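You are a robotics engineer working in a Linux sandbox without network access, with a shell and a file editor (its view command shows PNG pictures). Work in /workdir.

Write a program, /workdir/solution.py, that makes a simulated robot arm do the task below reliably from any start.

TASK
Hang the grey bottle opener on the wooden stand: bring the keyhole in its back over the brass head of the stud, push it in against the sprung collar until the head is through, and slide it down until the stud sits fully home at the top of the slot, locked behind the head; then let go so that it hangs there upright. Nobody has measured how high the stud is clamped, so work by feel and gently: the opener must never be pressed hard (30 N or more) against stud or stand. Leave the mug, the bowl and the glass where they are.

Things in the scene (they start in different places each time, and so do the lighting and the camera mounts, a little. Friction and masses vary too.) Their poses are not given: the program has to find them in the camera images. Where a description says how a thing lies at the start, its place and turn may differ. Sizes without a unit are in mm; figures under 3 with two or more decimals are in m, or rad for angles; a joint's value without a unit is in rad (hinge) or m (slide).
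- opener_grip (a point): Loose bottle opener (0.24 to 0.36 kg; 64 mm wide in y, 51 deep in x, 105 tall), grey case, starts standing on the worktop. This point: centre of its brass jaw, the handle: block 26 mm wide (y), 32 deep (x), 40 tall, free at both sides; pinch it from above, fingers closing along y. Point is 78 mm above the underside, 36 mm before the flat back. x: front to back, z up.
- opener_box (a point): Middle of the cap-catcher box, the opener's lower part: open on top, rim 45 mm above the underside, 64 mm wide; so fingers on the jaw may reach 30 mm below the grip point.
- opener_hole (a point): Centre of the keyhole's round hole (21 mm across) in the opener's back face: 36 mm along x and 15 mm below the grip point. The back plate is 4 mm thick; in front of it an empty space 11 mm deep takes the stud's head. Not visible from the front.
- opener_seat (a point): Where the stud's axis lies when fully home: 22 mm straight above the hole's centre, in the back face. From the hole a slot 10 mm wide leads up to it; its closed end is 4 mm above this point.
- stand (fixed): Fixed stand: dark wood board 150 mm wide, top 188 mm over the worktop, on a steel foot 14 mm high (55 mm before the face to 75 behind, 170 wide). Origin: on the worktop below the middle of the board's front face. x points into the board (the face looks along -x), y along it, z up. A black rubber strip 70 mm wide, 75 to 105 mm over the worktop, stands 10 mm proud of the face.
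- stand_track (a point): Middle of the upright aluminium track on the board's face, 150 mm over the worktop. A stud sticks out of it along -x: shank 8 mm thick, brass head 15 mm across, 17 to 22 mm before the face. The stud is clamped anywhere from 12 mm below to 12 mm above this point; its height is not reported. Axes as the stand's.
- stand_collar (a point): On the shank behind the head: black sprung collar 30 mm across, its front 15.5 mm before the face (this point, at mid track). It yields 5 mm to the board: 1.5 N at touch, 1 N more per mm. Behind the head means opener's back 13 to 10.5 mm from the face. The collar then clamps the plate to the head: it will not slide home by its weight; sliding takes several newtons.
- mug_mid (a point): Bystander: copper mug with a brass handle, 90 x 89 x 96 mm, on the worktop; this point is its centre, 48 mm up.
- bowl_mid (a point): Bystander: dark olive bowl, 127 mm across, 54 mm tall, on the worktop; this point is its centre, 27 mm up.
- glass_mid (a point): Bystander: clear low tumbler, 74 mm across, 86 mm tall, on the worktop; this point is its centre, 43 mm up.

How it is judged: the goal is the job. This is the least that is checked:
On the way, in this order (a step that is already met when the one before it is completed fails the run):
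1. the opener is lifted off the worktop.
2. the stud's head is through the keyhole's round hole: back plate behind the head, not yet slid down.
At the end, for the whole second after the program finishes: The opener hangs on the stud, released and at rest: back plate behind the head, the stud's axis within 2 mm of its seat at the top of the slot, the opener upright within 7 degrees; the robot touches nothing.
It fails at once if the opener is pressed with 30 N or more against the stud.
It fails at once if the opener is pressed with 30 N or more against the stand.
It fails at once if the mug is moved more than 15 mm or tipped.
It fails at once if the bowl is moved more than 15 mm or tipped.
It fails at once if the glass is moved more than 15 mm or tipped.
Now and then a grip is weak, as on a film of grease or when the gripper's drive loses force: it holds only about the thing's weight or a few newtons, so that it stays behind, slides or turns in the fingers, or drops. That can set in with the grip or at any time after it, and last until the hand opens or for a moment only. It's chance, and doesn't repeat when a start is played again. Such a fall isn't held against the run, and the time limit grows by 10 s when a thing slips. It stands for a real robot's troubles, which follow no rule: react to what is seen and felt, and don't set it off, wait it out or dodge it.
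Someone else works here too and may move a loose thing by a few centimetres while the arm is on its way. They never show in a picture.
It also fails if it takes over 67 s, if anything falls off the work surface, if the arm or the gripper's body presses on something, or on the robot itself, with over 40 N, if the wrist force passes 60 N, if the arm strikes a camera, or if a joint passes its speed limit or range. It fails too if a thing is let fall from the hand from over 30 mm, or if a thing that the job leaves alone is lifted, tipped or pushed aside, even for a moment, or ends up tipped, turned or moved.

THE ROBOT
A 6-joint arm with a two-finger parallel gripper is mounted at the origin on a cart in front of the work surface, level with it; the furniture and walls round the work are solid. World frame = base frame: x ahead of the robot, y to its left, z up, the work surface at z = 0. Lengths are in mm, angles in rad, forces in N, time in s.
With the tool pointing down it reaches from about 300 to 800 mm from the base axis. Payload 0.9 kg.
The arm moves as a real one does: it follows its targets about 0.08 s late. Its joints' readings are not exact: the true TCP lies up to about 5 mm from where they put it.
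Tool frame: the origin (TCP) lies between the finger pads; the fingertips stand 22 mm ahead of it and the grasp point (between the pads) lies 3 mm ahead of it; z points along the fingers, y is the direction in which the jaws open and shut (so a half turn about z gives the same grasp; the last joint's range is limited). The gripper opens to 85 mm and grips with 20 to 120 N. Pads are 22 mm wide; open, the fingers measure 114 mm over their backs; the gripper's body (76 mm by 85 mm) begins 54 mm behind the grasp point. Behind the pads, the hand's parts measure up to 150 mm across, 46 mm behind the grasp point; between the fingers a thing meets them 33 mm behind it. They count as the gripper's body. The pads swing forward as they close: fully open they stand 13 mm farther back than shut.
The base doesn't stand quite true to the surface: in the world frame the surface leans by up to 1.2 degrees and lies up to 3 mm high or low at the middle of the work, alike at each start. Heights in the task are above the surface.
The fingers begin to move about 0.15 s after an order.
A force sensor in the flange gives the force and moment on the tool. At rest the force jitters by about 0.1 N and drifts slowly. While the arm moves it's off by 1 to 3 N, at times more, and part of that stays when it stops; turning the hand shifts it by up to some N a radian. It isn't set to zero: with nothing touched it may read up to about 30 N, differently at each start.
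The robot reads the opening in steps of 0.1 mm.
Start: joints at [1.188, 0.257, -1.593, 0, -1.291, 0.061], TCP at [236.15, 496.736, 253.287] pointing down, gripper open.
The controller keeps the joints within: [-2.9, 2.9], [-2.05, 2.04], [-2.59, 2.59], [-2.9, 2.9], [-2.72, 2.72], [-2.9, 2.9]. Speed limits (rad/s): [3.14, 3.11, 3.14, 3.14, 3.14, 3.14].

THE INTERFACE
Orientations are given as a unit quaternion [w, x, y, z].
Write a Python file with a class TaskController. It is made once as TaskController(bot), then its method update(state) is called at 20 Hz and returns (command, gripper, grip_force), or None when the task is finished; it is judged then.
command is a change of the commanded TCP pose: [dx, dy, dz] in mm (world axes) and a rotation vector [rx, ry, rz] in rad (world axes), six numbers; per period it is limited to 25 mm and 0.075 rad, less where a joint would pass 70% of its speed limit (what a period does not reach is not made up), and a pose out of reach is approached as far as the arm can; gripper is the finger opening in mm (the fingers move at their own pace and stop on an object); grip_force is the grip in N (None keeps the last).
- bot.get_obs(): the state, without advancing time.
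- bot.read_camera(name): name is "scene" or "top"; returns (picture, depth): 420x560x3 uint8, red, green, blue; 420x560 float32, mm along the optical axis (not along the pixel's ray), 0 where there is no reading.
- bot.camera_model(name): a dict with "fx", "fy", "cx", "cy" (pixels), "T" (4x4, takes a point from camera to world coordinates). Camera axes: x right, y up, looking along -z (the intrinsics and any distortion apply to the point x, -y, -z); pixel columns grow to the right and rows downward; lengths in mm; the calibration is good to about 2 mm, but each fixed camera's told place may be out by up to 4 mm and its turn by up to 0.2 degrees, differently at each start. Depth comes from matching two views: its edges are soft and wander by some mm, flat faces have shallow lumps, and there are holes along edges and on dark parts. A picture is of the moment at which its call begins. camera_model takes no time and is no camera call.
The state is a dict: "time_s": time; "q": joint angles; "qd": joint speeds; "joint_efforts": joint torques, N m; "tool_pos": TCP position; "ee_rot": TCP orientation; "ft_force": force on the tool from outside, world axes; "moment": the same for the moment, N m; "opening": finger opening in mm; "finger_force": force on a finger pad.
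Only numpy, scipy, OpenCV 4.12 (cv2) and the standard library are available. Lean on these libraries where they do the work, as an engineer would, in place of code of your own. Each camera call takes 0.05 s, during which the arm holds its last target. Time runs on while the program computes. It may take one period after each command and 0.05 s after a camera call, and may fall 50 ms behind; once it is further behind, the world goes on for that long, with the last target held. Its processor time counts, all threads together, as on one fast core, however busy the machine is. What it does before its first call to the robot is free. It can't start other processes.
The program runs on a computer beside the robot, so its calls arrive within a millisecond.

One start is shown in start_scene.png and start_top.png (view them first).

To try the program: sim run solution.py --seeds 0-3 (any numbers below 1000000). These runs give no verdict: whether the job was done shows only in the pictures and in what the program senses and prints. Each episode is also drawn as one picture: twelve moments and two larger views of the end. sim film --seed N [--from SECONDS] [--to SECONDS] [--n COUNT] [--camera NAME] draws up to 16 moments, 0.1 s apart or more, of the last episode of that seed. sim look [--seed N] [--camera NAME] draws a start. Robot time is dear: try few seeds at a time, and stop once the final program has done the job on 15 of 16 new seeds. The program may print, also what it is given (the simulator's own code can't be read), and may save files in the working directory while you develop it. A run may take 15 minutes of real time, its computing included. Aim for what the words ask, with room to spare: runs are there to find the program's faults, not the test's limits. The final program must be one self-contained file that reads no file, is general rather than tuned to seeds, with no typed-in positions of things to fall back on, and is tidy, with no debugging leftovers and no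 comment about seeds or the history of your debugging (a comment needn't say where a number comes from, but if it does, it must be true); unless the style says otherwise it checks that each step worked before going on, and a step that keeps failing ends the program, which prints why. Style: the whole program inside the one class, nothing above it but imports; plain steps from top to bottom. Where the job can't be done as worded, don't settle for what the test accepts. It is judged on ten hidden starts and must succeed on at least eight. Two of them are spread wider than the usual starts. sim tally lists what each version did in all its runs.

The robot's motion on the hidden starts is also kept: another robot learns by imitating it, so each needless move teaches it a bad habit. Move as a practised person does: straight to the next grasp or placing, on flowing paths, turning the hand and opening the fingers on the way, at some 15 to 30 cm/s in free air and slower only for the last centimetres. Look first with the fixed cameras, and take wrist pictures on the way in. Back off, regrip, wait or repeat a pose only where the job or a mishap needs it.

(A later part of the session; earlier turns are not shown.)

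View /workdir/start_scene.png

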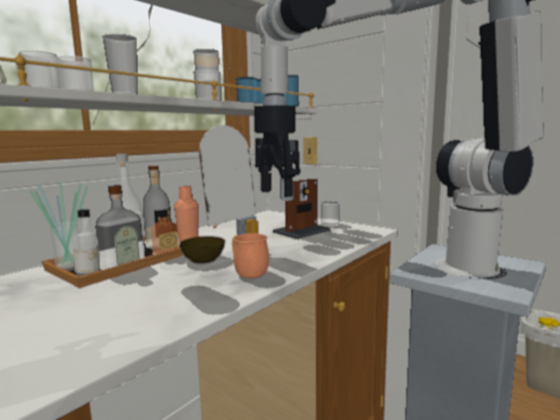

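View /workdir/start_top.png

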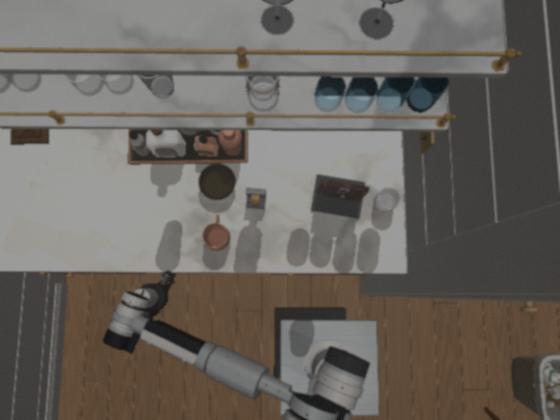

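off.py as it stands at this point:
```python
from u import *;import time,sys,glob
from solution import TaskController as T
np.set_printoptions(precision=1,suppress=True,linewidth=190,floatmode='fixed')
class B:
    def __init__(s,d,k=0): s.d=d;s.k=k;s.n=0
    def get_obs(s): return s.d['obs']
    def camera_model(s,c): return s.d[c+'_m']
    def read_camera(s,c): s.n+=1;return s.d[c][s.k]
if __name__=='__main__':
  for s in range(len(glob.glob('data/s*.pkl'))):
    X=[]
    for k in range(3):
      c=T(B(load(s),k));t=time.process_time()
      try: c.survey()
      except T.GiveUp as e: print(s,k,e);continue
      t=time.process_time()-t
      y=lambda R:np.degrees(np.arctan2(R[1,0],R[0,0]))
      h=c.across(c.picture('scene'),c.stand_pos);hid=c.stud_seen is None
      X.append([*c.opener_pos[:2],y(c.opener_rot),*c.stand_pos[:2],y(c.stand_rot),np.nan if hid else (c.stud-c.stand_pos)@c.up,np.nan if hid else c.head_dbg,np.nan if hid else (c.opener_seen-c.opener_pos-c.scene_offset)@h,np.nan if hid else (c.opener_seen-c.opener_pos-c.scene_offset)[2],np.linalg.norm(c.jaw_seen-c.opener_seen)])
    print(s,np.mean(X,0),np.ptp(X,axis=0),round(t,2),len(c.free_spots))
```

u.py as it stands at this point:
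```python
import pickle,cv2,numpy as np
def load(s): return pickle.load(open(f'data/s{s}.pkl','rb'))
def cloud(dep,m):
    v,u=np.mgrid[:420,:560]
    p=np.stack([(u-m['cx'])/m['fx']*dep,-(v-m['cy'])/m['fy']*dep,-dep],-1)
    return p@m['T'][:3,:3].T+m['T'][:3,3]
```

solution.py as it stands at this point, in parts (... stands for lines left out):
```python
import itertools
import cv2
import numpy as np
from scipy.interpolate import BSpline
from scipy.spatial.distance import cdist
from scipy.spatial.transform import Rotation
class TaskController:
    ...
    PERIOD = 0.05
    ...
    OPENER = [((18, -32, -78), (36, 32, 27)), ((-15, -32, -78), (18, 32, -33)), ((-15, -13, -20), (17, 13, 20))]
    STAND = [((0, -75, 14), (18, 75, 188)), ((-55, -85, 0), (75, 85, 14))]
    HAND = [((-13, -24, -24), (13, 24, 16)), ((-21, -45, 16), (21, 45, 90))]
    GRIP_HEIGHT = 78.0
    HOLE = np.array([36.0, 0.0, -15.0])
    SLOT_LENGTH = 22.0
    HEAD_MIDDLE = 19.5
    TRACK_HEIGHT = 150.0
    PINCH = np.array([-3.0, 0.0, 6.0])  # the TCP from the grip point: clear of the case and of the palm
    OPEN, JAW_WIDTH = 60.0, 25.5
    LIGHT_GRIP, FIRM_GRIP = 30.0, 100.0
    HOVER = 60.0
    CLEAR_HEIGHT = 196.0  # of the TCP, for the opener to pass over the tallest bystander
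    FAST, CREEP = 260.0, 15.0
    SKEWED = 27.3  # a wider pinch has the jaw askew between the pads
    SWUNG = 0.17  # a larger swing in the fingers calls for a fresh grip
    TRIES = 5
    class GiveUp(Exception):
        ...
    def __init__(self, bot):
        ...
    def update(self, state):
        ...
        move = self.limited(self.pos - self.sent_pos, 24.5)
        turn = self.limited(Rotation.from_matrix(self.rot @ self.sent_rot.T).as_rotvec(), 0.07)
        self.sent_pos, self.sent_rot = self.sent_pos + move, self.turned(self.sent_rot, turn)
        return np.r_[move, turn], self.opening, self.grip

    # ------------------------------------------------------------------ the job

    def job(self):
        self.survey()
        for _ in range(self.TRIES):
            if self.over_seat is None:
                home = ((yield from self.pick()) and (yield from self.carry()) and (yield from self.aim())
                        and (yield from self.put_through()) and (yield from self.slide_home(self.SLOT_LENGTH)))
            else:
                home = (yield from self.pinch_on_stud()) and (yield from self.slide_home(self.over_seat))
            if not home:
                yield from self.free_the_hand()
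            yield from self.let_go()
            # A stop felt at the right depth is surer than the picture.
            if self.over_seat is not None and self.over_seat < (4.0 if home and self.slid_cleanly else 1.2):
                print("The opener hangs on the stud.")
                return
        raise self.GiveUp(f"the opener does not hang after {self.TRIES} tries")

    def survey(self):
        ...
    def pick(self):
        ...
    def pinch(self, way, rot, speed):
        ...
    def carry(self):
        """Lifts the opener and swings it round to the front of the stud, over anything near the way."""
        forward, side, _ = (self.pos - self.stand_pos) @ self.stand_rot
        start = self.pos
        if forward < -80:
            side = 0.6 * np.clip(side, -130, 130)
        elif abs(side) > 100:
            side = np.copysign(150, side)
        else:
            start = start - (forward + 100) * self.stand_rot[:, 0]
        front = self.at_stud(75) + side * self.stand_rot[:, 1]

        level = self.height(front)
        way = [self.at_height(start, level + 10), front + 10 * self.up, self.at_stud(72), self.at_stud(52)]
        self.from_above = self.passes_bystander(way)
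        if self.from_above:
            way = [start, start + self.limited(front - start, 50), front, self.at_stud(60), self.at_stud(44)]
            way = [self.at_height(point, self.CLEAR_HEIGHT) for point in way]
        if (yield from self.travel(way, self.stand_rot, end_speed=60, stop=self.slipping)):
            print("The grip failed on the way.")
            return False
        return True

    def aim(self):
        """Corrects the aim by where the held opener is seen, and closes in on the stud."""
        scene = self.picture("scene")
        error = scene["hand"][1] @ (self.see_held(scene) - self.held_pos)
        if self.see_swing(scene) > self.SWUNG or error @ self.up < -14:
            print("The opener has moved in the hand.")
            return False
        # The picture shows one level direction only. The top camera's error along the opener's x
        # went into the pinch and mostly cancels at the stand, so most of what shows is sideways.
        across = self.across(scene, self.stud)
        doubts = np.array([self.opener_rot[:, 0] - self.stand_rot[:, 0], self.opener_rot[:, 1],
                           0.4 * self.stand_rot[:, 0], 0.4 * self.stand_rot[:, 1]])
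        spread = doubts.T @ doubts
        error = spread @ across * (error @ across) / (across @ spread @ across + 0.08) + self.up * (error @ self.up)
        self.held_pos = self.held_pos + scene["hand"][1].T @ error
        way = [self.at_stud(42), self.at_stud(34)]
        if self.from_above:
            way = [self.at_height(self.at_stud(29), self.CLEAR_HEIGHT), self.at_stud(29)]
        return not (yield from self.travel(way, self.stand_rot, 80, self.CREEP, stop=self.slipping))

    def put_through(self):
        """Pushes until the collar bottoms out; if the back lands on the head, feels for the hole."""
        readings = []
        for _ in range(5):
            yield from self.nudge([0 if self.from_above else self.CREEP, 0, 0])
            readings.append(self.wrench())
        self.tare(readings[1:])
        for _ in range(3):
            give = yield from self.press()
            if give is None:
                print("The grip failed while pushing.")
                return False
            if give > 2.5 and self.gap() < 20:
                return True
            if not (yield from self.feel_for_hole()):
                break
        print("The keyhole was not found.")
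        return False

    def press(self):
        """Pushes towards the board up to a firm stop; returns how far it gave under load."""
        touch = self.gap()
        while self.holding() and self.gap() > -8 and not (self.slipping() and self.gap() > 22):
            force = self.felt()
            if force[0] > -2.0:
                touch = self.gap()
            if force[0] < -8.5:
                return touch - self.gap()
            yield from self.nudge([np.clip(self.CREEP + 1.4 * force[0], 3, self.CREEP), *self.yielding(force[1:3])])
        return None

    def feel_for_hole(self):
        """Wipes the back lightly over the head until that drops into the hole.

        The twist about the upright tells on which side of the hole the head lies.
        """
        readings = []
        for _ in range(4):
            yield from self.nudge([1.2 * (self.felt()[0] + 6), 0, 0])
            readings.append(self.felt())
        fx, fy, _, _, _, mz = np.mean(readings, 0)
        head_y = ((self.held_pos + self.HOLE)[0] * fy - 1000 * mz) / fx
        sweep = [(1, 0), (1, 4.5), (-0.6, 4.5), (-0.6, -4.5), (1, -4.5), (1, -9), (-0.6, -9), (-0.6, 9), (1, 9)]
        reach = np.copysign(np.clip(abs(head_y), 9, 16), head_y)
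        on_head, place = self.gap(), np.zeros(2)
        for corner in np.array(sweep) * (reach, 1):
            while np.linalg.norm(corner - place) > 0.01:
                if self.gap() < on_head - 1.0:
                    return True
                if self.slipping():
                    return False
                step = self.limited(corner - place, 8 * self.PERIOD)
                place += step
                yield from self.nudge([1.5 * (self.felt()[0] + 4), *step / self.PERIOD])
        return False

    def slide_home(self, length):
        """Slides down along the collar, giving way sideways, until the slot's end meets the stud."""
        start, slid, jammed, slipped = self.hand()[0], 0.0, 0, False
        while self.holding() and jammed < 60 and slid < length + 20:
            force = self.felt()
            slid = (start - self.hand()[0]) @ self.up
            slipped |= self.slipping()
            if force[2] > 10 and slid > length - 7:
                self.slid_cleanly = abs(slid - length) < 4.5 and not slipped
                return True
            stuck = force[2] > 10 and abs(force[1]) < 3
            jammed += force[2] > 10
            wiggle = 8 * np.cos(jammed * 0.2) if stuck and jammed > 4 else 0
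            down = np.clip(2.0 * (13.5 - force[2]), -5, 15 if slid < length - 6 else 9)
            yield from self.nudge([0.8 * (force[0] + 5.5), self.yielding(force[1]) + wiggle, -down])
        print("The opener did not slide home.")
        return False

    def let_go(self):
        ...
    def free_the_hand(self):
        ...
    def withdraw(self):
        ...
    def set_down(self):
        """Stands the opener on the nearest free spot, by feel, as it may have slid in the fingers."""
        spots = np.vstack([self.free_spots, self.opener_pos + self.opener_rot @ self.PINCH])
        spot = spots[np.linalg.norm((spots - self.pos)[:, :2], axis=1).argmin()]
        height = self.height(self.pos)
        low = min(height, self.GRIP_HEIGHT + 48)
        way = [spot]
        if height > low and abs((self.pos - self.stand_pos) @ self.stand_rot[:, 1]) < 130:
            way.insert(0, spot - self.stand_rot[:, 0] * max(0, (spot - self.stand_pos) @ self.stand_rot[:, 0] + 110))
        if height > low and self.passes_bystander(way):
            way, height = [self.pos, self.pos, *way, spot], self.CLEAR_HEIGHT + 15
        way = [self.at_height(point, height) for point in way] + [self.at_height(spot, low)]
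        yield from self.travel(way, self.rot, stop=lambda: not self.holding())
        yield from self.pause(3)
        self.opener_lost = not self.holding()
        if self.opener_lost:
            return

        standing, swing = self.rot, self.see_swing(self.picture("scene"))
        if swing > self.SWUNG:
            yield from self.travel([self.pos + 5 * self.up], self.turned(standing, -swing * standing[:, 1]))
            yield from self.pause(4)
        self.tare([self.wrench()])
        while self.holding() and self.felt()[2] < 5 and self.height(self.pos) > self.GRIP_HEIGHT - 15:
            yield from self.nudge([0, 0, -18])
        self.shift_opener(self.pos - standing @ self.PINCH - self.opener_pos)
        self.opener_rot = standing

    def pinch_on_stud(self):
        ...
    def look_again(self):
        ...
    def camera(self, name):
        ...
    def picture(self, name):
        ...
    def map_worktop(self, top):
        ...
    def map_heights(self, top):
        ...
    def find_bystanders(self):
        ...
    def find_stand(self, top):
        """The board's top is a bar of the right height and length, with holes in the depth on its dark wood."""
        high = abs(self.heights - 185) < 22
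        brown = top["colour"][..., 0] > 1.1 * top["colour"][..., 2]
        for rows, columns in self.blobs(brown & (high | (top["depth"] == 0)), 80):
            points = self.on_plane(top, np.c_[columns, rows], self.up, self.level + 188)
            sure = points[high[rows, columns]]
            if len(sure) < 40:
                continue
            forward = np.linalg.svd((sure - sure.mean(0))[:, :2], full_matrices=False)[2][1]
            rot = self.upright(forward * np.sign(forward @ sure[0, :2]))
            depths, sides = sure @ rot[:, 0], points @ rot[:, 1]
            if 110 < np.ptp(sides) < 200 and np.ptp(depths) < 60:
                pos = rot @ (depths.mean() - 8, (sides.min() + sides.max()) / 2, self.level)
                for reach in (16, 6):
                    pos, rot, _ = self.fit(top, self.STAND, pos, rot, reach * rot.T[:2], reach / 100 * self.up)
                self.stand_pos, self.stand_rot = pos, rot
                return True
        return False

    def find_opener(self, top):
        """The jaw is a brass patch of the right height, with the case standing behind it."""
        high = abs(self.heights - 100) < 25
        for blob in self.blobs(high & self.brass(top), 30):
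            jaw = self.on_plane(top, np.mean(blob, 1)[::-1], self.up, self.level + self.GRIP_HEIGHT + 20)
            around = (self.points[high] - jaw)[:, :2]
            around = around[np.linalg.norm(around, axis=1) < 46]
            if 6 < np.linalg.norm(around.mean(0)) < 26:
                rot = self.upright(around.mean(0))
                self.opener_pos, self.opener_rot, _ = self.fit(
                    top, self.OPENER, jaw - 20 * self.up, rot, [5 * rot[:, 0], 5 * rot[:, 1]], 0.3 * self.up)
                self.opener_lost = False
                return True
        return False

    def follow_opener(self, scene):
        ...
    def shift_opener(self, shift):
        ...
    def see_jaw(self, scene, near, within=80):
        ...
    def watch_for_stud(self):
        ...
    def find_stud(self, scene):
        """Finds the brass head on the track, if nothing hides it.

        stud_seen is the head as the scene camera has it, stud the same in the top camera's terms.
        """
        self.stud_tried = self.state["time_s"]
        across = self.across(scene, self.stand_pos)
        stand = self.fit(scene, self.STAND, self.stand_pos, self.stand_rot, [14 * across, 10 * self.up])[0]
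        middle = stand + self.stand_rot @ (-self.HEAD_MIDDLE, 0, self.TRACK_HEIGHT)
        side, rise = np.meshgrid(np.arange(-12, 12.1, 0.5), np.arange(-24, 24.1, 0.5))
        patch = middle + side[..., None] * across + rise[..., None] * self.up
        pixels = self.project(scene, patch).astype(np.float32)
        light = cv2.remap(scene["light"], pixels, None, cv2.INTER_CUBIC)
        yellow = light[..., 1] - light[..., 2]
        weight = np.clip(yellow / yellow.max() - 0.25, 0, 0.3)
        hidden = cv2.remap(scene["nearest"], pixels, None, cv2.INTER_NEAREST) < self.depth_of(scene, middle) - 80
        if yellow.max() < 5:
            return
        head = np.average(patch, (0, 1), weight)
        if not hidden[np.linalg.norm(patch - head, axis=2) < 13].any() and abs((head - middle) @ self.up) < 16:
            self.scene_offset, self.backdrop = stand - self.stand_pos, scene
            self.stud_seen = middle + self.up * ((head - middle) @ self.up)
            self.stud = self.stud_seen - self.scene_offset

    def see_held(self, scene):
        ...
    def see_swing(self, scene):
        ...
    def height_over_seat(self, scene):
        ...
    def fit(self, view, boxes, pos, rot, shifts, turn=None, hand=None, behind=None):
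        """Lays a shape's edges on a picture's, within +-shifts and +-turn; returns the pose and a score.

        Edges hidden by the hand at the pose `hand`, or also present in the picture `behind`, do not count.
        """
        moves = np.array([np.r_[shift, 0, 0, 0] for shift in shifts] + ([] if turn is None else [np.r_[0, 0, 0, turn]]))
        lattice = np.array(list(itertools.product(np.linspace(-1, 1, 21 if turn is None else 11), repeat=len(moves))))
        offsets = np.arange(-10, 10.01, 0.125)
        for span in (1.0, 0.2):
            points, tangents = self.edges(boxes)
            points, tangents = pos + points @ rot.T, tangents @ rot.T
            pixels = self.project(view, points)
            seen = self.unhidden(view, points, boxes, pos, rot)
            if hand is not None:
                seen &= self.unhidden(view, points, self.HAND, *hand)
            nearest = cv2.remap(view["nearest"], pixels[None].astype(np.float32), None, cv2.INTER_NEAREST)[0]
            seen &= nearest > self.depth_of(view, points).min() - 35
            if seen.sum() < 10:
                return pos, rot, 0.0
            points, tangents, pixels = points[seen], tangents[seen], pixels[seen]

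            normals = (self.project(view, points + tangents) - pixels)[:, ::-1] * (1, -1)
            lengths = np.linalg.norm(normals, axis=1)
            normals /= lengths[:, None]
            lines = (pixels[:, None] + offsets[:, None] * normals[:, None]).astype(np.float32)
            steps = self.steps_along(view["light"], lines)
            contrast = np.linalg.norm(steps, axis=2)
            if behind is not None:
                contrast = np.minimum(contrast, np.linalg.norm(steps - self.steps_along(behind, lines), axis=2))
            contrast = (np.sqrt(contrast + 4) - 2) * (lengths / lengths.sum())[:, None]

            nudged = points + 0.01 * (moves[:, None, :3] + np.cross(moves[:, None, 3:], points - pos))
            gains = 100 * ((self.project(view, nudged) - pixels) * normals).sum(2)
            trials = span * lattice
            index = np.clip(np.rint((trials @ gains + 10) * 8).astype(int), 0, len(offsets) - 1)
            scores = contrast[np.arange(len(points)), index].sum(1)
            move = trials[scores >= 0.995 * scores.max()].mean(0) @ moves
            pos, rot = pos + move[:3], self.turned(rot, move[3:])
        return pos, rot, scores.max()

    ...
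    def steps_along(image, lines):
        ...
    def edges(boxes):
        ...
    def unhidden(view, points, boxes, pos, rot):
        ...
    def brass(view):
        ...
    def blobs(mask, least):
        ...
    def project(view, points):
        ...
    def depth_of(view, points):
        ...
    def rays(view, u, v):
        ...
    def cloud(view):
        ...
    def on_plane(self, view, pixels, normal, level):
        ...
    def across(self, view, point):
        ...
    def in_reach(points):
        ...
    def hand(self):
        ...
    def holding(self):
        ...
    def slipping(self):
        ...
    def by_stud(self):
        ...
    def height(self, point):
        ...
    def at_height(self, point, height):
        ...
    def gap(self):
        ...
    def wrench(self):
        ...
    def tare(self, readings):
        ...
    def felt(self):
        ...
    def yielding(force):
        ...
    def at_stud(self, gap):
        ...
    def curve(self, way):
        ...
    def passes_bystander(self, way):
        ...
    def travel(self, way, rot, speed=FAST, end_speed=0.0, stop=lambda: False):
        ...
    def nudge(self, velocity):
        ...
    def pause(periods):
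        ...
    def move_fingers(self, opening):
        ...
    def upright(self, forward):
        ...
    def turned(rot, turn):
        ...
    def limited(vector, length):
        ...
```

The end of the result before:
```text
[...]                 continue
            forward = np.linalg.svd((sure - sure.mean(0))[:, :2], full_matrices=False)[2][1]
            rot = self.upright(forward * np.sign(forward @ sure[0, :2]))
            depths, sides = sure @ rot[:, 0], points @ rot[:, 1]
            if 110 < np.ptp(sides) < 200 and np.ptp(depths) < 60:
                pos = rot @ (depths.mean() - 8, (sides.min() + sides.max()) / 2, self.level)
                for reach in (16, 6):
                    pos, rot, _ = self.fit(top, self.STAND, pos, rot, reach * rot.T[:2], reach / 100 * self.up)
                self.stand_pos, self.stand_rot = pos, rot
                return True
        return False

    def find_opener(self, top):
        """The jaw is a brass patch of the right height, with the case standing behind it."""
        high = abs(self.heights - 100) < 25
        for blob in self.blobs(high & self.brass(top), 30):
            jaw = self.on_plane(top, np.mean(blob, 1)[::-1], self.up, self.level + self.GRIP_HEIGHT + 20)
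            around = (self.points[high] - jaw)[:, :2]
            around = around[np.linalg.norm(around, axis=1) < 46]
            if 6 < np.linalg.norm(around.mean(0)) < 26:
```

```bash
cd /workdir; python3 - <<'E'
exec(open('ed.py').read())
R("give > 2.5 and self.gap() < 20","give > 2.5 and self.gap() < 22")
R("""                if self.gap() < on_head - 1.0:
""","""                force = self.felt()
                if self.gap() < on_head - 1.0 or np.hypot(*force[1:3]) > 9:
""")
R("nudge([1.5 * (self.felt()[0] + 4),","nudge([1.5 * (force[0] + 4),")
R("self.depth_of(scene, middle) - 80","self.depth_of(scene, middle) - 110")
R("pos, rot, _ = self.fit(top, self.STAND","pos, rot = self.fit(top, self.STAND")
R("self.opener_pos, self.opener_rot, _ = self.fit(","self.opener_pos, self.opener_rot = self.fit(")
R("                return pos, rot, 0.0\n","                break\n")
R("        return pos, rot, scores.max()","        return pos, rot")
R("returns the pose and a score.","returns the pose.")
R('''    def job(self):
''','''    def job(self):
        """Runs the steps in turn; after a mishap, starts again from wherever the opener then is."""
''')
R('''        if forward < -80:
''','''        # Cut the corner when already before the board; otherwise go round its edge, or back away from it.
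        if forward < -80:
''')
R('''        if self.from_above:
            way = [self.at_height(self.at_stud(29)''','''        if self.from_above:  # come down close to the stud, inside whatever stands before the stand
            way = [self.at_height(self.at_stud(29)''')
R('''        way = [spot]
''','''        way = [spot]  # led round the front of the board, and over bystanders, where needed
''')
R('''            stuck = force[2] > 10 and abs(force[1]) < 3
''','''            # Caught at the slot's mouth with no hint of a side: rock sideways.
            stuck = force[2] > 10 and abs(force[1]) < 3
''')
W()
E
sed -n '420,$p' solution.py; OMP_NUM_THREADS=1 python3 - <<'E'
import off,numpy as np
from u import load
src=open('solution.py').read().replace("        if yellow.max() < 5:","        self.ym=yellow.max()\n        if yellow.max() < 5:").replace("            if 6 < np.linalg.norm(around","            self.am=np.linalg.norm(around.mean(0));self.ar=len(blob[0]);self.vv=np.median(top['colour'][blob].max(1))\n            if 6 < np.linalg.norm(around")
ns={};exec(src,ns);o=[];hid=[]
for s in range(56):
  for k in range(3):
    c=ns['TaskController'](off.B(load(s),k));c.survey()
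    if c.stud_seen is None: hid.append(s)
    else: o.append([c.ym,c.am,c.ar,c.vv,c.bot.n])
print(np.percentile(o,[0,5,50,95,100],axis=0),set(hid))
E
```

```text
        for blob in self.blobs(high & self.brass(top), 30):
            jaw = self.on_plane(top, np.mean(blob, 1)[::-1], self.up, self.level + self.GRIP_HEIGHT + 20)
            around = (self.points[high] - jaw)[:, :2]
            around = around[np.linalg.norm(around, axis=1) < 46]
            if 6 < np.linalg.norm(around.mean(0)) < 26:
                rot = self.upright(around.mean(0))
                self.opener_pos, self.opener_rot = self.fit(
                    top, self.OPENER, jaw - 20 * self.up, rot, [5 * rot[:, 0], 5 * rot[:, 1]], 0.3 * self.up)
                self.opener_lost = False
                return True
        return False

    def follow_opener(self, scene):
        """Follows a move of the standing opener by its jaw; returns the move's length, or None if it is gone."""
        if self.jaw_seen is None:
            return 0.0
        jaw = self.see_jaw(scene, self.opener_pos)
        if jaw is None:
            return None
        shift, across = jaw - self.jaw_seen, self.across(scene, jaw)
        if abs(shift @ across) < 3 and np.linalg.norm(shift) < 7:
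            return 0.0
        self.shift_opener(shift)
        print(f"The opener has been moved by {np.linalg.norm(shift):.0f} mm.")
        return np.linalg.norm(shift)

    def shift_opener(self, shift):
        shift = shift - self.up * (shift @ self.up)
        self.opener_pos = self.opener_pos + shift
        if self.jaw_seen is not None:
            self.jaw_seen = self.jaw_seen + shift

    def see_jaw(self, scene, near, within=80):
        """The middle of the brass jaw if the scene camera sees it about level with a point, or None."""
        offsets = self.cloud(scene) - near
        close = (np.linalg.norm(offsets, axis=2) < within + 20) & (abs(offsets @ self.up) < 34)
        for blob in self.blobs(self.brass(scene) & (cv2.dilate(close.astype(np.uint8), np.ones((5, 5))) > 0), 40):
            depth = np.median(scene["depth"][blob][scene["depth"][blob] > 0])
            jaw = scene["eye"] + depth * self.rays(scene, *np.mean(blob, 1)[::-1])
            if np.linalg.norm(jaw - near) < within and abs((jaw - near) @ self.up) < 19:
                return jaw
        return None

    def watch_for_stud(self):
        """Looks for the stud now and then on the way, until it has been seen."""
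        if self.stud_seen is None and self.state["time_s"] > self.stud_tried + 0.3:
            self.find_stud(self.picture("scene"))

    def find_stud(self, scene):
        """Finds the brass head on the track, if nothing hides it.

        stud_seen is the head as the scene camera has it, stud the same in the top camera's terms.
        """
        self.stud_tried = self.state["time_s"]
        across = self.across(scene, self.stand_pos)
        stand = self.fit(scene, self.STAND, self.stand_pos, self.stand_rot, [14 * across, 10 * self.up])[0]
        middle = stand + self.stand_rot @ (-self.HEAD_MIDDLE, 0, self.TRACK_HEIGHT)
        side, rise = np.meshgrid(np.arange(-12, 12.1, 0.5), np.arange(-24, 24.1, 0.5))
        patch = middle + side[..., None] * across + rise[..., None] * self.up
        pixels = self.project(scene, patch).astype(np.float32)
        light = cv2.remap(scene["light"], pixels, None, cv2.INTER_CUBIC)
        yellow = light[..., 1] - light[..., 2]
        weight = np.clip(yellow / yellow.max() - 0.25, 0, 0.3)
        hidden = cv2.remap(scene["nearest"], pixels, None, cv2.INTER_NEAREST) < self.depth_of(scene, middle) - 110
        if yellow.max() < 5:
            return
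        head = np.average(patch, (0, 1), weight)
        if not hidden[np.linalg.norm(patch - head, axis=2) < 13].any() and abs((head - middle) @ self.up) < 16:
            self.scene_offset, self.backdrop = stand - self.stand_pos, scene
            self.stud_seen = middle + self.up * ((head - middle) @ self.up)
            self.stud = self.stud_seen - self.scene_offset

    def see_held(self, scene):
        """Where the scene camera has the grip point of the held opener, in the hand's frame."""
        hand_pos, rot = hand = scene["hand"][0] + self.scene_offset, scene["hand"][1]
        pos = self.fit(scene, self.OPENER, hand_pos - rot @ self.PINCH, rot,
                       [14 * self.across(scene, hand_pos), 16 * self.up], None, hand, self.backdrop["light"])[0]
        # Linear light finds the outline more surely, but draws its edges towards the brighter side.
        plain = dict(scene, light=np.float32(scene["colour"]))
        pos = self.fit(plain, self.OPENER, pos, rot, [4 * self.up], None, hand, np.float32(self.backdrop["colour"]))[0]
        return (pos - hand_pos) @ rot

    def see_swing(self, scene):
        """Roughly the angle by which the opener has swung in the fingers, from how far its box stands out."""
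        hand_pos, hand_rot = scene["hand"]
        points = self.cloud(scene)[abs(scene["depth"] - self.depth_of(scene, hand_pos)) < 120] - self.scene_offset
        points = (points[self.height(points) > 18] - hand_pos) @ hand_rot
        box = points[((points > (-70, -36, -82)) & (points < (42, 42, -45))).all(1)]
        if len(box) < 30:
            return 0.0
        return np.arcsin(np.clip((-10 - np.percentile(box[:, 0], 10)) / 70, -0.3, 0.6))

    def height_over_seat(self, scene):
        """How far above its seat the opener hangs on the stud, or None if it is not there."""
        seated = self.stud_seen - self.stand_rot @ (self.HOLE + (13 - self.HEAD_MIDDLE, 0, self.SLOT_LENGTH))
        jaw = self.see_jaw(scene, seated + 9 * self.up, 35)
        if jaw is None:
            return None
        away = np.cross(self.up, self.across(scene, seated))
        return (self.on_plane(scene, self.project(scene, jaw), away, seated @ away) - seated) @ self.up

    def fit(self, view, boxes, pos, rot, shifts, turn=None, hand=None, behind=None):
        """Lays a shape's edges on a picture's, within +-shifts and +-turn; returns the pose.

        Edges hidden by the hand at the pose `hand`, or also present in the picture `behind`, do not count.
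        """
        moves = np.array([np.r_[shift, 0, 0, 0] for shift in shifts] + ([] if turn is None else [np.r_[0, 0, 0, turn]]))
        lattice = np.array(list(itertools.product(np.linspace(-1, 1, 21 if turn is None else 11), repeat=len(moves))))
        offsets = np.arange(-10, 10.01, 0.125)
        for span in (1.0, 0.2):
            points, tangents = self.edges(boxes)
            points, tangents = pos + points @ rot.T, tangents @ rot.T
            pixels = self.project(view, points)
            seen = self.unhidden(view, points, boxes, pos, rot)
            if hand is not None:
                seen &= self.unhidden(view, points, self.HAND, *hand)
            nearest = cv2.remap(view["nearest"], pixels[None].astype(np.float32), None, cv2.INTER_NEAREST)[0]
            seen &= nearest > self.depth_of(view, points).min() - 35
            if seen.sum() < 10:
                break
            points, tangents, pixels = points[seen], tangents[seen], pixels[seen]

            normals = (self.project(view, points + tangents) - pixels)[:, ::-1] * (1, -1)
            lengths = np.linalg.norm(normals, axis=1)
            normals /= lengths[:, None]
            lines = (pixels[:, None] + offsets[:, None] * normals[:, None]).astype(np.float32)
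            steps = self.steps_along(view["light"], lines)
            contrast = np.linalg.norm(steps, axis=2)
            if behind is not None:
                contrast = np.minimum(contrast, np.linalg.norm(steps - self.steps_along(behind, lines), axis=2))
            contrast = (np.sqrt(contrast + 4) - 2) * (lengths / lengths.sum())[:, None]

            nudged = points + 0.01 * (moves[:, None, :3] + np.cross(moves[:, None, 3:], points - pos))
            gains = 100 * ((self.project(view, nudged) - pixels) * normals).sum(2)
            trials = span * lattice
            index = np.clip(np.rint((trials @ gains + 10) * 8).astype(int), 0, len(offsets) - 1)
            scores = contrast[np.arange(len(points)), index].sum(1)
            move = trials[scores >= 0.995 * scores.max()].mean(0) @ moves
            pos, rot = pos + move[:3], self.turned(rot, move[3:])
        return pos, rot

    @staticmethod
    def steps_along(image, lines):
        """The change of colour over one pixel, along lines sampled eight times a pixel."""
        profile = cv2.remap(image, lines, None, cv2.INTER_CUBIC)
        return np.pad(profile[:, 8:] - profile[:, :-8], ((0, 0), (4, 4), (0, 0)))

    @staticmethod
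    def edges(boxes):
        """Points 4 mm apart along the boxes' edges, and the edges' directions."""
        points, tangents = [], []
        for (low, high), axis in itertools.product(boxes, range(3)):
            ticks = [np.arange(low[k] + 3, high[k] - 2, 4) if k == axis else (low[k], high[k]) for k in range(3)]
            points += itertools.product(*ticks)
            tangents += [axis] * (len(points) - len(tangents))
        return np.array(points, float), np.eye(3)[tangents]

    @staticmethod
    def unhidden(view, points, boxes, pos, rot):
        """Which points the camera sees past the boxes."""
        sight = (view["eye"] - points) @ rot
        sight /= np.linalg.norm(sight, axis=1, keepdims=True)
        cuts = (np.array(boxes)[:, :, None] - (points - pos) @ rot) / sight
        return (cuts.max(1).min(2) < np.maximum(cuts.min(1).max(2), 0) + 0.5).all(0)

    @staticmethod
    def brass(view):
        return cv2.inRange(cv2.cvtColor(view["colour"], cv2.COLOR_RGB2HSV), (15, 80, 55), (35, 255, 255)) > 0

    @staticmethod
    def blobs(mask, least):
        """The rows and columns of a mask's connected patches, largest first."""
        _, labels, stats, _ = cv2.connectedComponentsWithStats(mask.astype(np.uint8))
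        areas = stats[1:, cv2.CC_STAT_AREA]
        return (np.nonzero(labels == 1 + k) for k in np.argsort(-areas) if areas[k] >= least)

    @staticmethod
    def project(view, points):
        x, y, z = np.moveaxis((points - view["eye"]) @ view["axes"], -1, 0)
        return np.stack([view["cx"] - view["fx"] * x / z, view["cy"] + view["fy"] * y / z], -1)

    @staticmethod
    def depth_of(view, points):
        return (view["eye"] - points) @ view["axes"][:, 2]

    @staticmethod
    def rays(view, u, v):
        local = [(u - view["cx"]) / view["fx"], (view["cy"] - v) / view["fy"], -np.ones_like(u)]
        return np.stack(local, -1) @ view["axes"].T

    @staticmethod
    def cloud(view):
        return view["eye"] + view["pixel_rays"] * view["depth"][..., None]

    def on_plane(self, view, pixels, normal, level):
        rays = self.rays(view, *pixels.T)
        return view["eye"] + rays * (level - view["eye"] @ normal) / (rays @ normal)[..., None]

    def across(self, view, point):
        """The level direction square to the line of sight."""
        direction = np.cross(point - view["eye"], self.up)
        return direction / np.linalg.norm(direction)

    @staticmethod
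    def in_reach(points):
        return (points[..., 0] > 250) & (np.hypot(points[..., 0], points[..., 1]) < 800)

    # ------------------------------------------------------------------ feeling

    def hand(self):
        tool = Rotation.from_quat(np.roll(self.state["ee_rot"], -1)).as_matrix()
        return np.array(self.state["tool_pos"]), tool * (1, -1, -1)

    def holding(self):
        return abs(self.state["opening"] - self.JAW_WIDTH) < 2.5

    def slipping(self):
        return not self.holding() or self.weak_periods >= 2

    def by_stud(self):
        """Whether the hand is close in front of the stud."""
        forward, side, rise = (self.hand()[0] - self.stud) @ self.stand_rot
        return -65 < forward < 0 and abs(side) < 30 and abs(rise) < 80

    def height(self, point):
        return point @ self.up - self.level

    def at_height(self, point, height):
        return point + self.up * (height - self.height(point))

    def gap(self):
        return (self.at_stud(0) - self.hand()[0]) @ self.stand_rot[:, 0]

    def wrench(self):
        return np.array([self.state["ft_force"], self.state["moment"]])

    def tare(self, readings):
        self.zero = np.mean(readings, 0)

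    def felt(self):
        """Force and moment on the tool since the last tare, in the stand's axes."""
        return ((self.wrench() - self.zero) @ self.stand_rot).ravel()

    @staticmethod
    def yielding(force):
        """The speed at which to give way to a sideways force."""
        return 0.9 * (force - np.clip(force, -0.8, 0.8))

    # ------------------------------------------------------------------ moving


    def at_stud(self, gap):
        """The TCP's place with the keyhole before the stud: a little low, as the slot gives room above."""
        hole = self.stud + self.stand_rot @ (self.HEAD_MIDDLE - gap, 0, -1.8)
        return hole - self.stand_rot @ (self.HOLE + self.held_pos)

    def curve(self, way):
        """A smooth path from the present target to the last point, drawn towards the others."""
        points = np.vstack([self.pos, *way])
        degree = min(2, len(way))
        knots = np.r_[[0] * degree, np.linspace(0, 1, len(points) - degree + 1), [1] * degree]
        return BSpline(knots, points, degree)(np.linspace(0, 1, 160))

    def passes_bystander(self, way):
        """Whether the held opener would come near one of the other things on this curve, at any height."""
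        middles = self.curve(way) + 13 * self.rot[:, 0]
        return np.count_nonzero(cdist(middles[:, :2], self.bystanders[:, :2]).min(0) < 56) > 2

    def travel(self, way, rot, speed=FAST, end_speed=0.0, stop=lambda: False):
        """Follows a curve while turning the hand; returns True if stop() cut it short."""
        path, first_rot = self.curve(way), self.rot
        turn = Rotation.from_matrix(rot @ first_rot.T).as_rotvec()
        steps = np.maximum(np.linalg.norm(np.diff(path, axis=0), axis=1), 1e-6)
        run = np.r_[0, np.cumsum(steps)]
        bend = np.linalg.norm(np.gradient(np.gradient(path, run, axis=0), run, axis=0), axis=1)
        speed = min(speed, 0.7 * run[-1] / (np.linalg.norm(turn) + 1e-6))
        squares = np.minimum(speed ** 2, 900 / (bend + 1e-6))
        squares[0], squares[-1] = max(self.speed, 8) ** 2, max(end_speed, 8) ** 2
        reach = 2 * np.where(run[:, None] > run, 700, 450) * abs(run[:, None] - run)
        speeds = np.sqrt((squares + reach).min(1))
        times = np.r_[0, np.cumsum(2 * steps / (speeds[1:] + speeds[:-1]))]
        began, done = self.state["time_s"], 0.0
        while done < run[-1]:
            if stop():
                self.speed = 0.0
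                return True
            done = np.interp(self.state["time_s"] + self.PERIOD - began, times, run)
            share = min(1.0, done / run[-1] / 0.92)
            self.pos = np.array([np.interp(done, run, axis) for axis in path.T])
            self.rot = self.turned(first_rot, turn * (0.5 * share + 0.5 * share ** 2 * (3 - 2 * share)))
            yield
        self.speed = end_speed
        return False

    def nudge(self, velocity):
        """One period at a velocity in the stand's axes."""
        self.pos, self.speed = self.pos + self.stand_rot @ velocity * self.PERIOD, 0.0
        yield

    @staticmethod
    def pause(periods):
        for _ in range(periods):
            yield

    def move_fingers(self, opening):
        """Orders an opening and waits until the fingers have reached it or rest on something."""
        self.opening, self.grip, readings = opening, self.LIGHT_GRIP, []
        while len(readings) < 30 and abs(self.state["opening"] - opening) > 12:
            readings.append(self.state["opening"])
            if len(readings) > 6 and np.ptp(readings[-3:]) < 0.3:
                break
            yield

    def upright(self, forward):
        left = np.cross(self.up, np.r_[forward, 0])
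        left /= np.linalg.norm(left)
        return np.c_[np.cross(left, self.up), left, self.up]

    @staticmethod
    def turned(rot, turn):
        return Rotation.from_rotvec(turn).as_matrix() @ rot

    @staticmethod
    def limited(vector, length):
        return vector * min(1.0, length / (np.linalg.norm(vector) + 1e-12))
[[ 16.7  11.7  50.0 119.0   2.0]
 [ 19.0  13.4  57.5 128.3   2.0]
 [ 29.0  15.2  68.0 157.0   2.0]
 [ 45.3  17.3  78.0 175.2   2.0]
 [ 48.2  18.3  85.0 179.0   2.0]] {4, 6, 41, 13, 50, 51}
```

```bash
cd /workdir; python3 - <<'E'
exec(open('ed.py').read())
R("moving\n\n\n","moving\n\n")
R("""        speed = min(speed, 0.7""","""        # Squared speeds along the curve: capped by the turn and the bends, then by speeding up and braking.
        speed = min(speed, 0.7""")
R("""        weight = np.clip(yellow / yellow.max() - 0.25, 0, 0.3)
        hidden = cv2.remap(scene["nearest"], pixels, None, cv2.INTER_NEAREST) < self.depth_of(scene, middle) - 110
        if yellow.max() < 5:
            return
        head = np.average(patch, (0, 1), weight)
""","""        if yellow.max() < 5:
            return
        head = np.average(patch, (0, 1), np.clip(yellow / yellow.max() - 0.25, 0, 0.3))
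        hidden = cv2.remap(scene["nearest"], pixels, None, cv2.INTER_NEAREST) < self.depth_of(scene, middle) - 110
""")
W()
E
sim run solution.py --seeds 100-107 | tee f1.txt
```

```text
seed 100: ran (11.8 s, 0.1 s of it while the program computed)
  peaks (forces smoothed over 0.04 s; joint_speed as a share of its limit): {'wrist_N': 16.97, 'joint_speed': 0.2}
  printed:
    The opener hangs on the stud.
seed 101: ran (12.59 s, 0.09 s of it while the program computed)
  peaks (forces smoothed over 0.04 s; joint_speed as a share of its limit): {'wrist_N': 15.12, 'joint_speed': 0.24}
  printed:
    The opener hangs on the stud.
seed 102: ran (12.35 s, 0.1 s of it while the program computed)
  peaks (forces smoothed over 0.04 s; joint_speed as a share of its limit): {'wrist_N': 16.25, 'joint_speed': 0.2}; upsets: ['opener was moved 26 mm at 1.6 s']
  printed:
    The opener has been moved by 26 mm.
    The opener hangs on the stud.
seed 103: ran (12.05 s, 0.1 s of it while the program computed)
  peaks (forces smoothed over 0.04 s; joint_speed as a share of its limit): {'wrist_N': 16.42, 'joint_speed': 0.2}; upsets: ['opener was moved 18 mm at 1.5 s']
  printed:
    The opener has been moved by 18 mm.
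    The opener hangs on the stud.
seed 104: ran (13.39 s, 0.09 s of it while the program computed)
  peaks (forces smoothed over 0.04 s; joint_speed as a share of its limit): {'wrist_N': 17.12, 'joint_speed': 0.24}
  printed:
    The opener hangs on the stud.
seed 105: ran (12.18 s, 0.08 s of it while the program computed)
  peaks (forces smoothed over 0.04 s; joint_speed as a share of its limit): {'wrist_N': 16.49, 'joint_speed': 0.21}; upsets: ['opener was moved 29 mm at 1.7 s']
  printed:
    The opener has been moved by 29 mm.
    The opener hangs on the stud.
seed 106: ran (11.23 s, 0.08 s of it while the program computed)
  peaks (forces smoothed over 0.04 s; joint_speed as a share of its limit): {'wrist_N': 15.11, 'joint_speed': 0.18}
  printed:
    The opener hangs on the stud.
seed 107: ran (12.08 s, 0.08 s of it while the program computed)
  peaks (forces smoothed over 0.04 s; joint_speed as a share of its limit): {'wrist_N': 15.36, 'joint_speed': 0.18}
  printed:
    The opener hangs on the stud.
seed 100 drawn, picture: /workdir/pics/film_109_100.png
seed 101 drawn, picture: /workdir/pics/film_109_101.png
seed 102 drawn, picture: /workdir/pics/film_109_102.png
seed 103 drawn, picture: /workdir/pics/film_109_103.png
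seed 104 drawn, picture: /workdir/pics/film_109_104.png
seed 105 drawn, picture: /workdir/pics/film_109_105.png
seed 106 drawn, picture: /workdir/pics/film_109_106.png
seed 107 drawn, picture: /workdir/pics/film_109_107.png
8 run
```

```bash
cd /workdir; sim run solution.py --seeds 108-115 | tee f2.txt | grep -v drawn; cat > mont.py <<'E'
import re,cv2,numpy as np,sys
t=''.join(open(f).read() for f in sys.argv[1:]);A=[]
for s,f in re.findall(r'seed (\d+) drawn, picture: (\S+)',t):
    im=cv2.imread(f);a=cv2.resize(im[800:990,790:1030],(480,380),interpolation=cv2.INTER_CUBIC);cv2.putText(a,s,(5,25),0,.9,(0,255,0),2);A.append(a)
while len(A)%4:A.append(A[0]*0)
cv2.imwrite('a.png',np.vstack([np.hstack(A[i:i+4]) for i in range(0,len(A),4)]))
E
python3 mont.py f1.txt f2.txt
```

View /workdir/a.png

```text
seed 108: ran (11.7 s, 0.1 s of it while the program computed)
  peaks (forces smoothed over 0.04 s; joint_speed as a share of its limit): {'wrist_N': 16.2, 'joint_speed': 0.18}; upsets: ['opener was moved 27 mm at 1.5 s']
  printed:
    The opener has been moved by 26 mm.
    The opener hangs on the stud.
seed 109: ran (11.2 s, 0.1 s of it while the program computed)
  peaks (forces smoothed over 0.04 s; joint_speed as a share of its limit): {'wrist_N': 17.55, 'joint_speed': 0.25}
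  printed:
    The opener hangs on the stud.
seed 110: ran (16.2 s, 0.1 s of it while the program computed)
  peaks (forces smoothed over 0.04 s; joint_speed as a share of its limit): {'wrist_N': 29.34, 'joint_speed': 0.19}
  printed:
    The grip failed on the way.
    The opener has been moved by 3 mm.
    The opener hangs on the stud.
seed 111: ran (12.24 s, 0.09 s of it while the program computed)
  peaks (forces smoothed over 0.04 s; joint_speed as a share of its limit): {'wrist_N': 14.28, 'joint_speed': 0.22}
  printed:
    The opener hangs on the stud.
seed 112: ran (11.77 s, 0.07 s of it while the program computed)
  peaks (forces smoothed over 0.04 s; joint_speed as a share of its limit): {'wrist_N': 16.11, 'joint_speed': 0.2}
  printed:
    The opener hangs on the stud.
seed 113: ran (11.94 s, 0.09 s of it while the program computed)
  peaks (forces smoothed over 0.04 s; joint_speed as a share of its limit): {'wrist_N': 14.86, 'joint_speed': 0.33}
  printed:
    The opener hangs on the stud.
seed 114: ran (15.63 s, 0.08 s of it while the program computed)
  peaks (forces smoothed over 0.04 s; joint_speed as a share of its limit): {'wrist_N': 18.82, 'joint_speed': 0.23}
  printed:
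    The grip failed on the way.
    The opener has been moved by 5 mm.
    The opener hangs on the stud.
seed 115: ran (12.1 s, 0.1 s of it while the program computed)
  peaks (forces smoothed over 0.04 s; joint_speed as a share of its limit): {'wrist_N': 15.99, 'joint_speed': 0.31}
  printed:
    The opener hangs on the stud.
8 run
```

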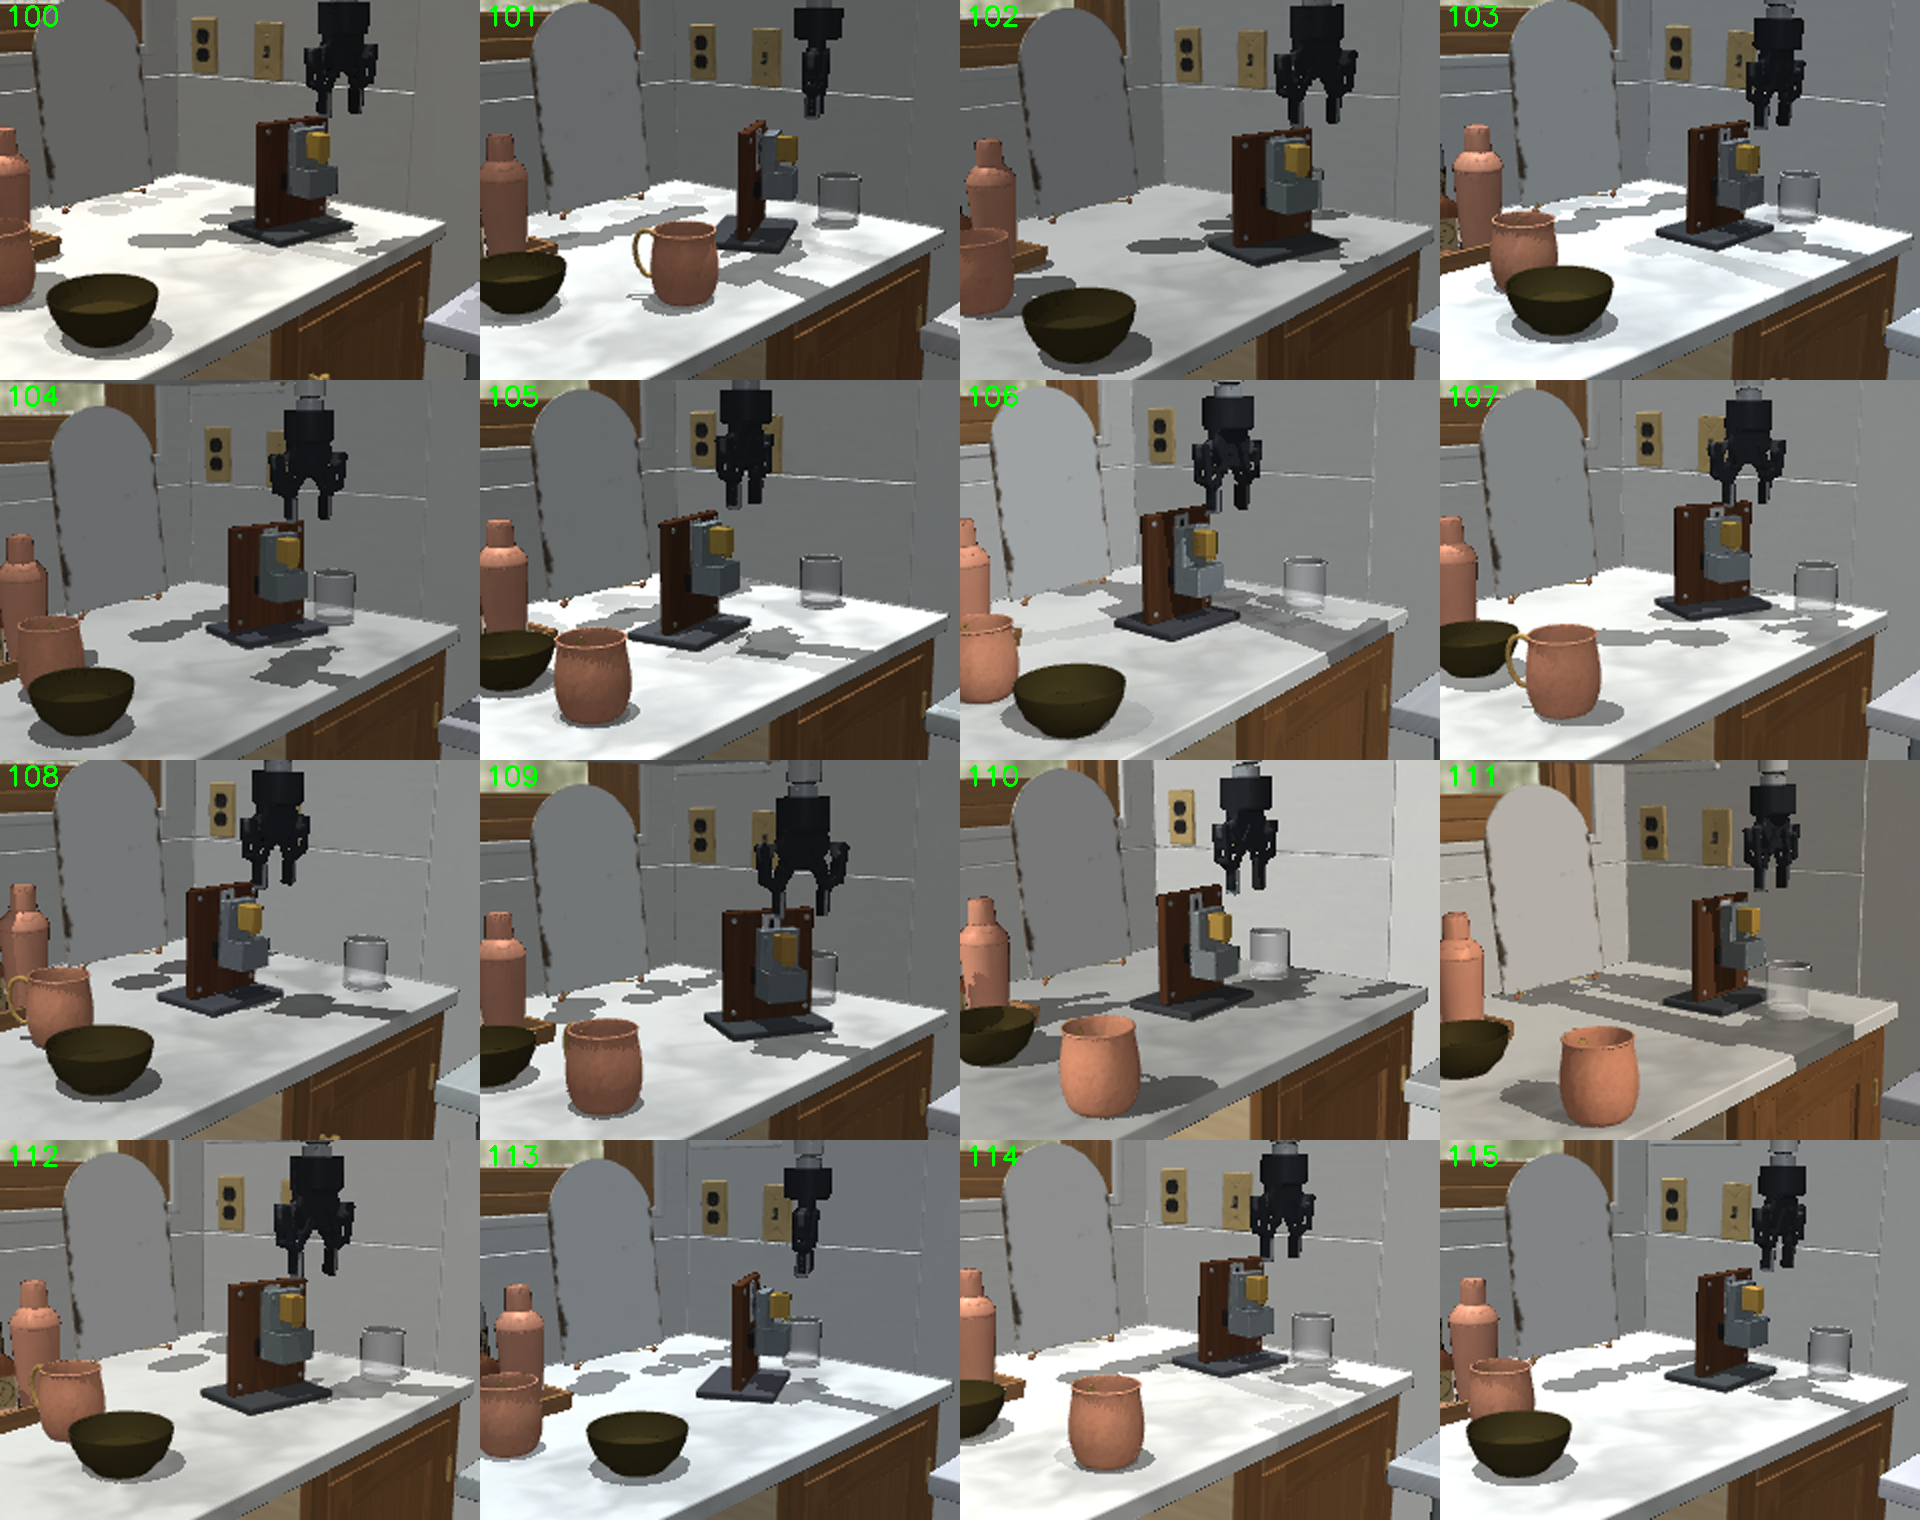

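```bash
cd /workdir; sim film --seed 110 --from 3.0 --to 8.5 --n 12; sim tally solution.py | tail -8; grep -n -i -e dbg -e seed -e 'open(' solution.py; cp $(ls -t pics/part_*_110.png | head -1) a.png
```

View /workdir/a.png

```text
picture: /workdir/pics/part_2_110.png
version 12, m1.py: 1 runs, on seeds 4; peak wrist force 17 N, highest fall 0 mm, largest shift of a thing to be left alone 0 mm
version 13, m2.py: 1 runs, on seeds 6; peak wrist force 16 N, highest fall 0 mm, largest shift of a thing to be left alone 0 mm
version 14, m3.py: 1 runs, on seeds 10; peak wrist force 14 N, highest fall 2 mm, largest shift of a thing to be left alone 0 mm
version 15, m4.py: 1 runs, on seeds 5; peak wrist force 26 N, highest fall 3 mm, largest shift of a thing to be left alone 0 mm
version 16, m5.py: 1 runs, on seeds 15; peak wrist force 16 N, highest fall 2 mm, largest shift of a thing to be left alone 0 mm
version 17, m1.py: 1 runs, on seeds 16; peak wrist force 18 N, highest fall 4 mm, largest shift of a thing to be left alone 0 mm
version 18, m2.py: 2 runs, on seeds 12,44; peak wrist force 19 N, highest fall 0 mm, largest shift of a thing to be left alone 0 mm
version 19, solution.py as it stands: 16 runs, on seeds 100-115; peak wrist force 29 N, highest fall 0 mm, largest shift of a thing to be left alone 0 mm
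```

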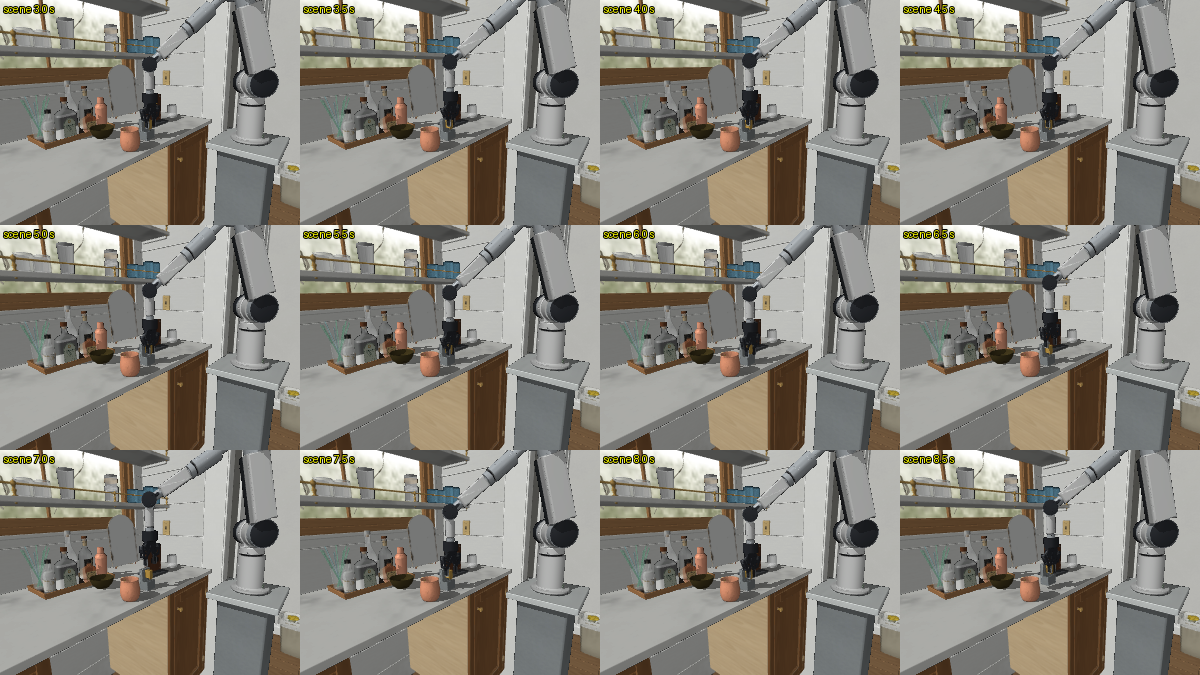

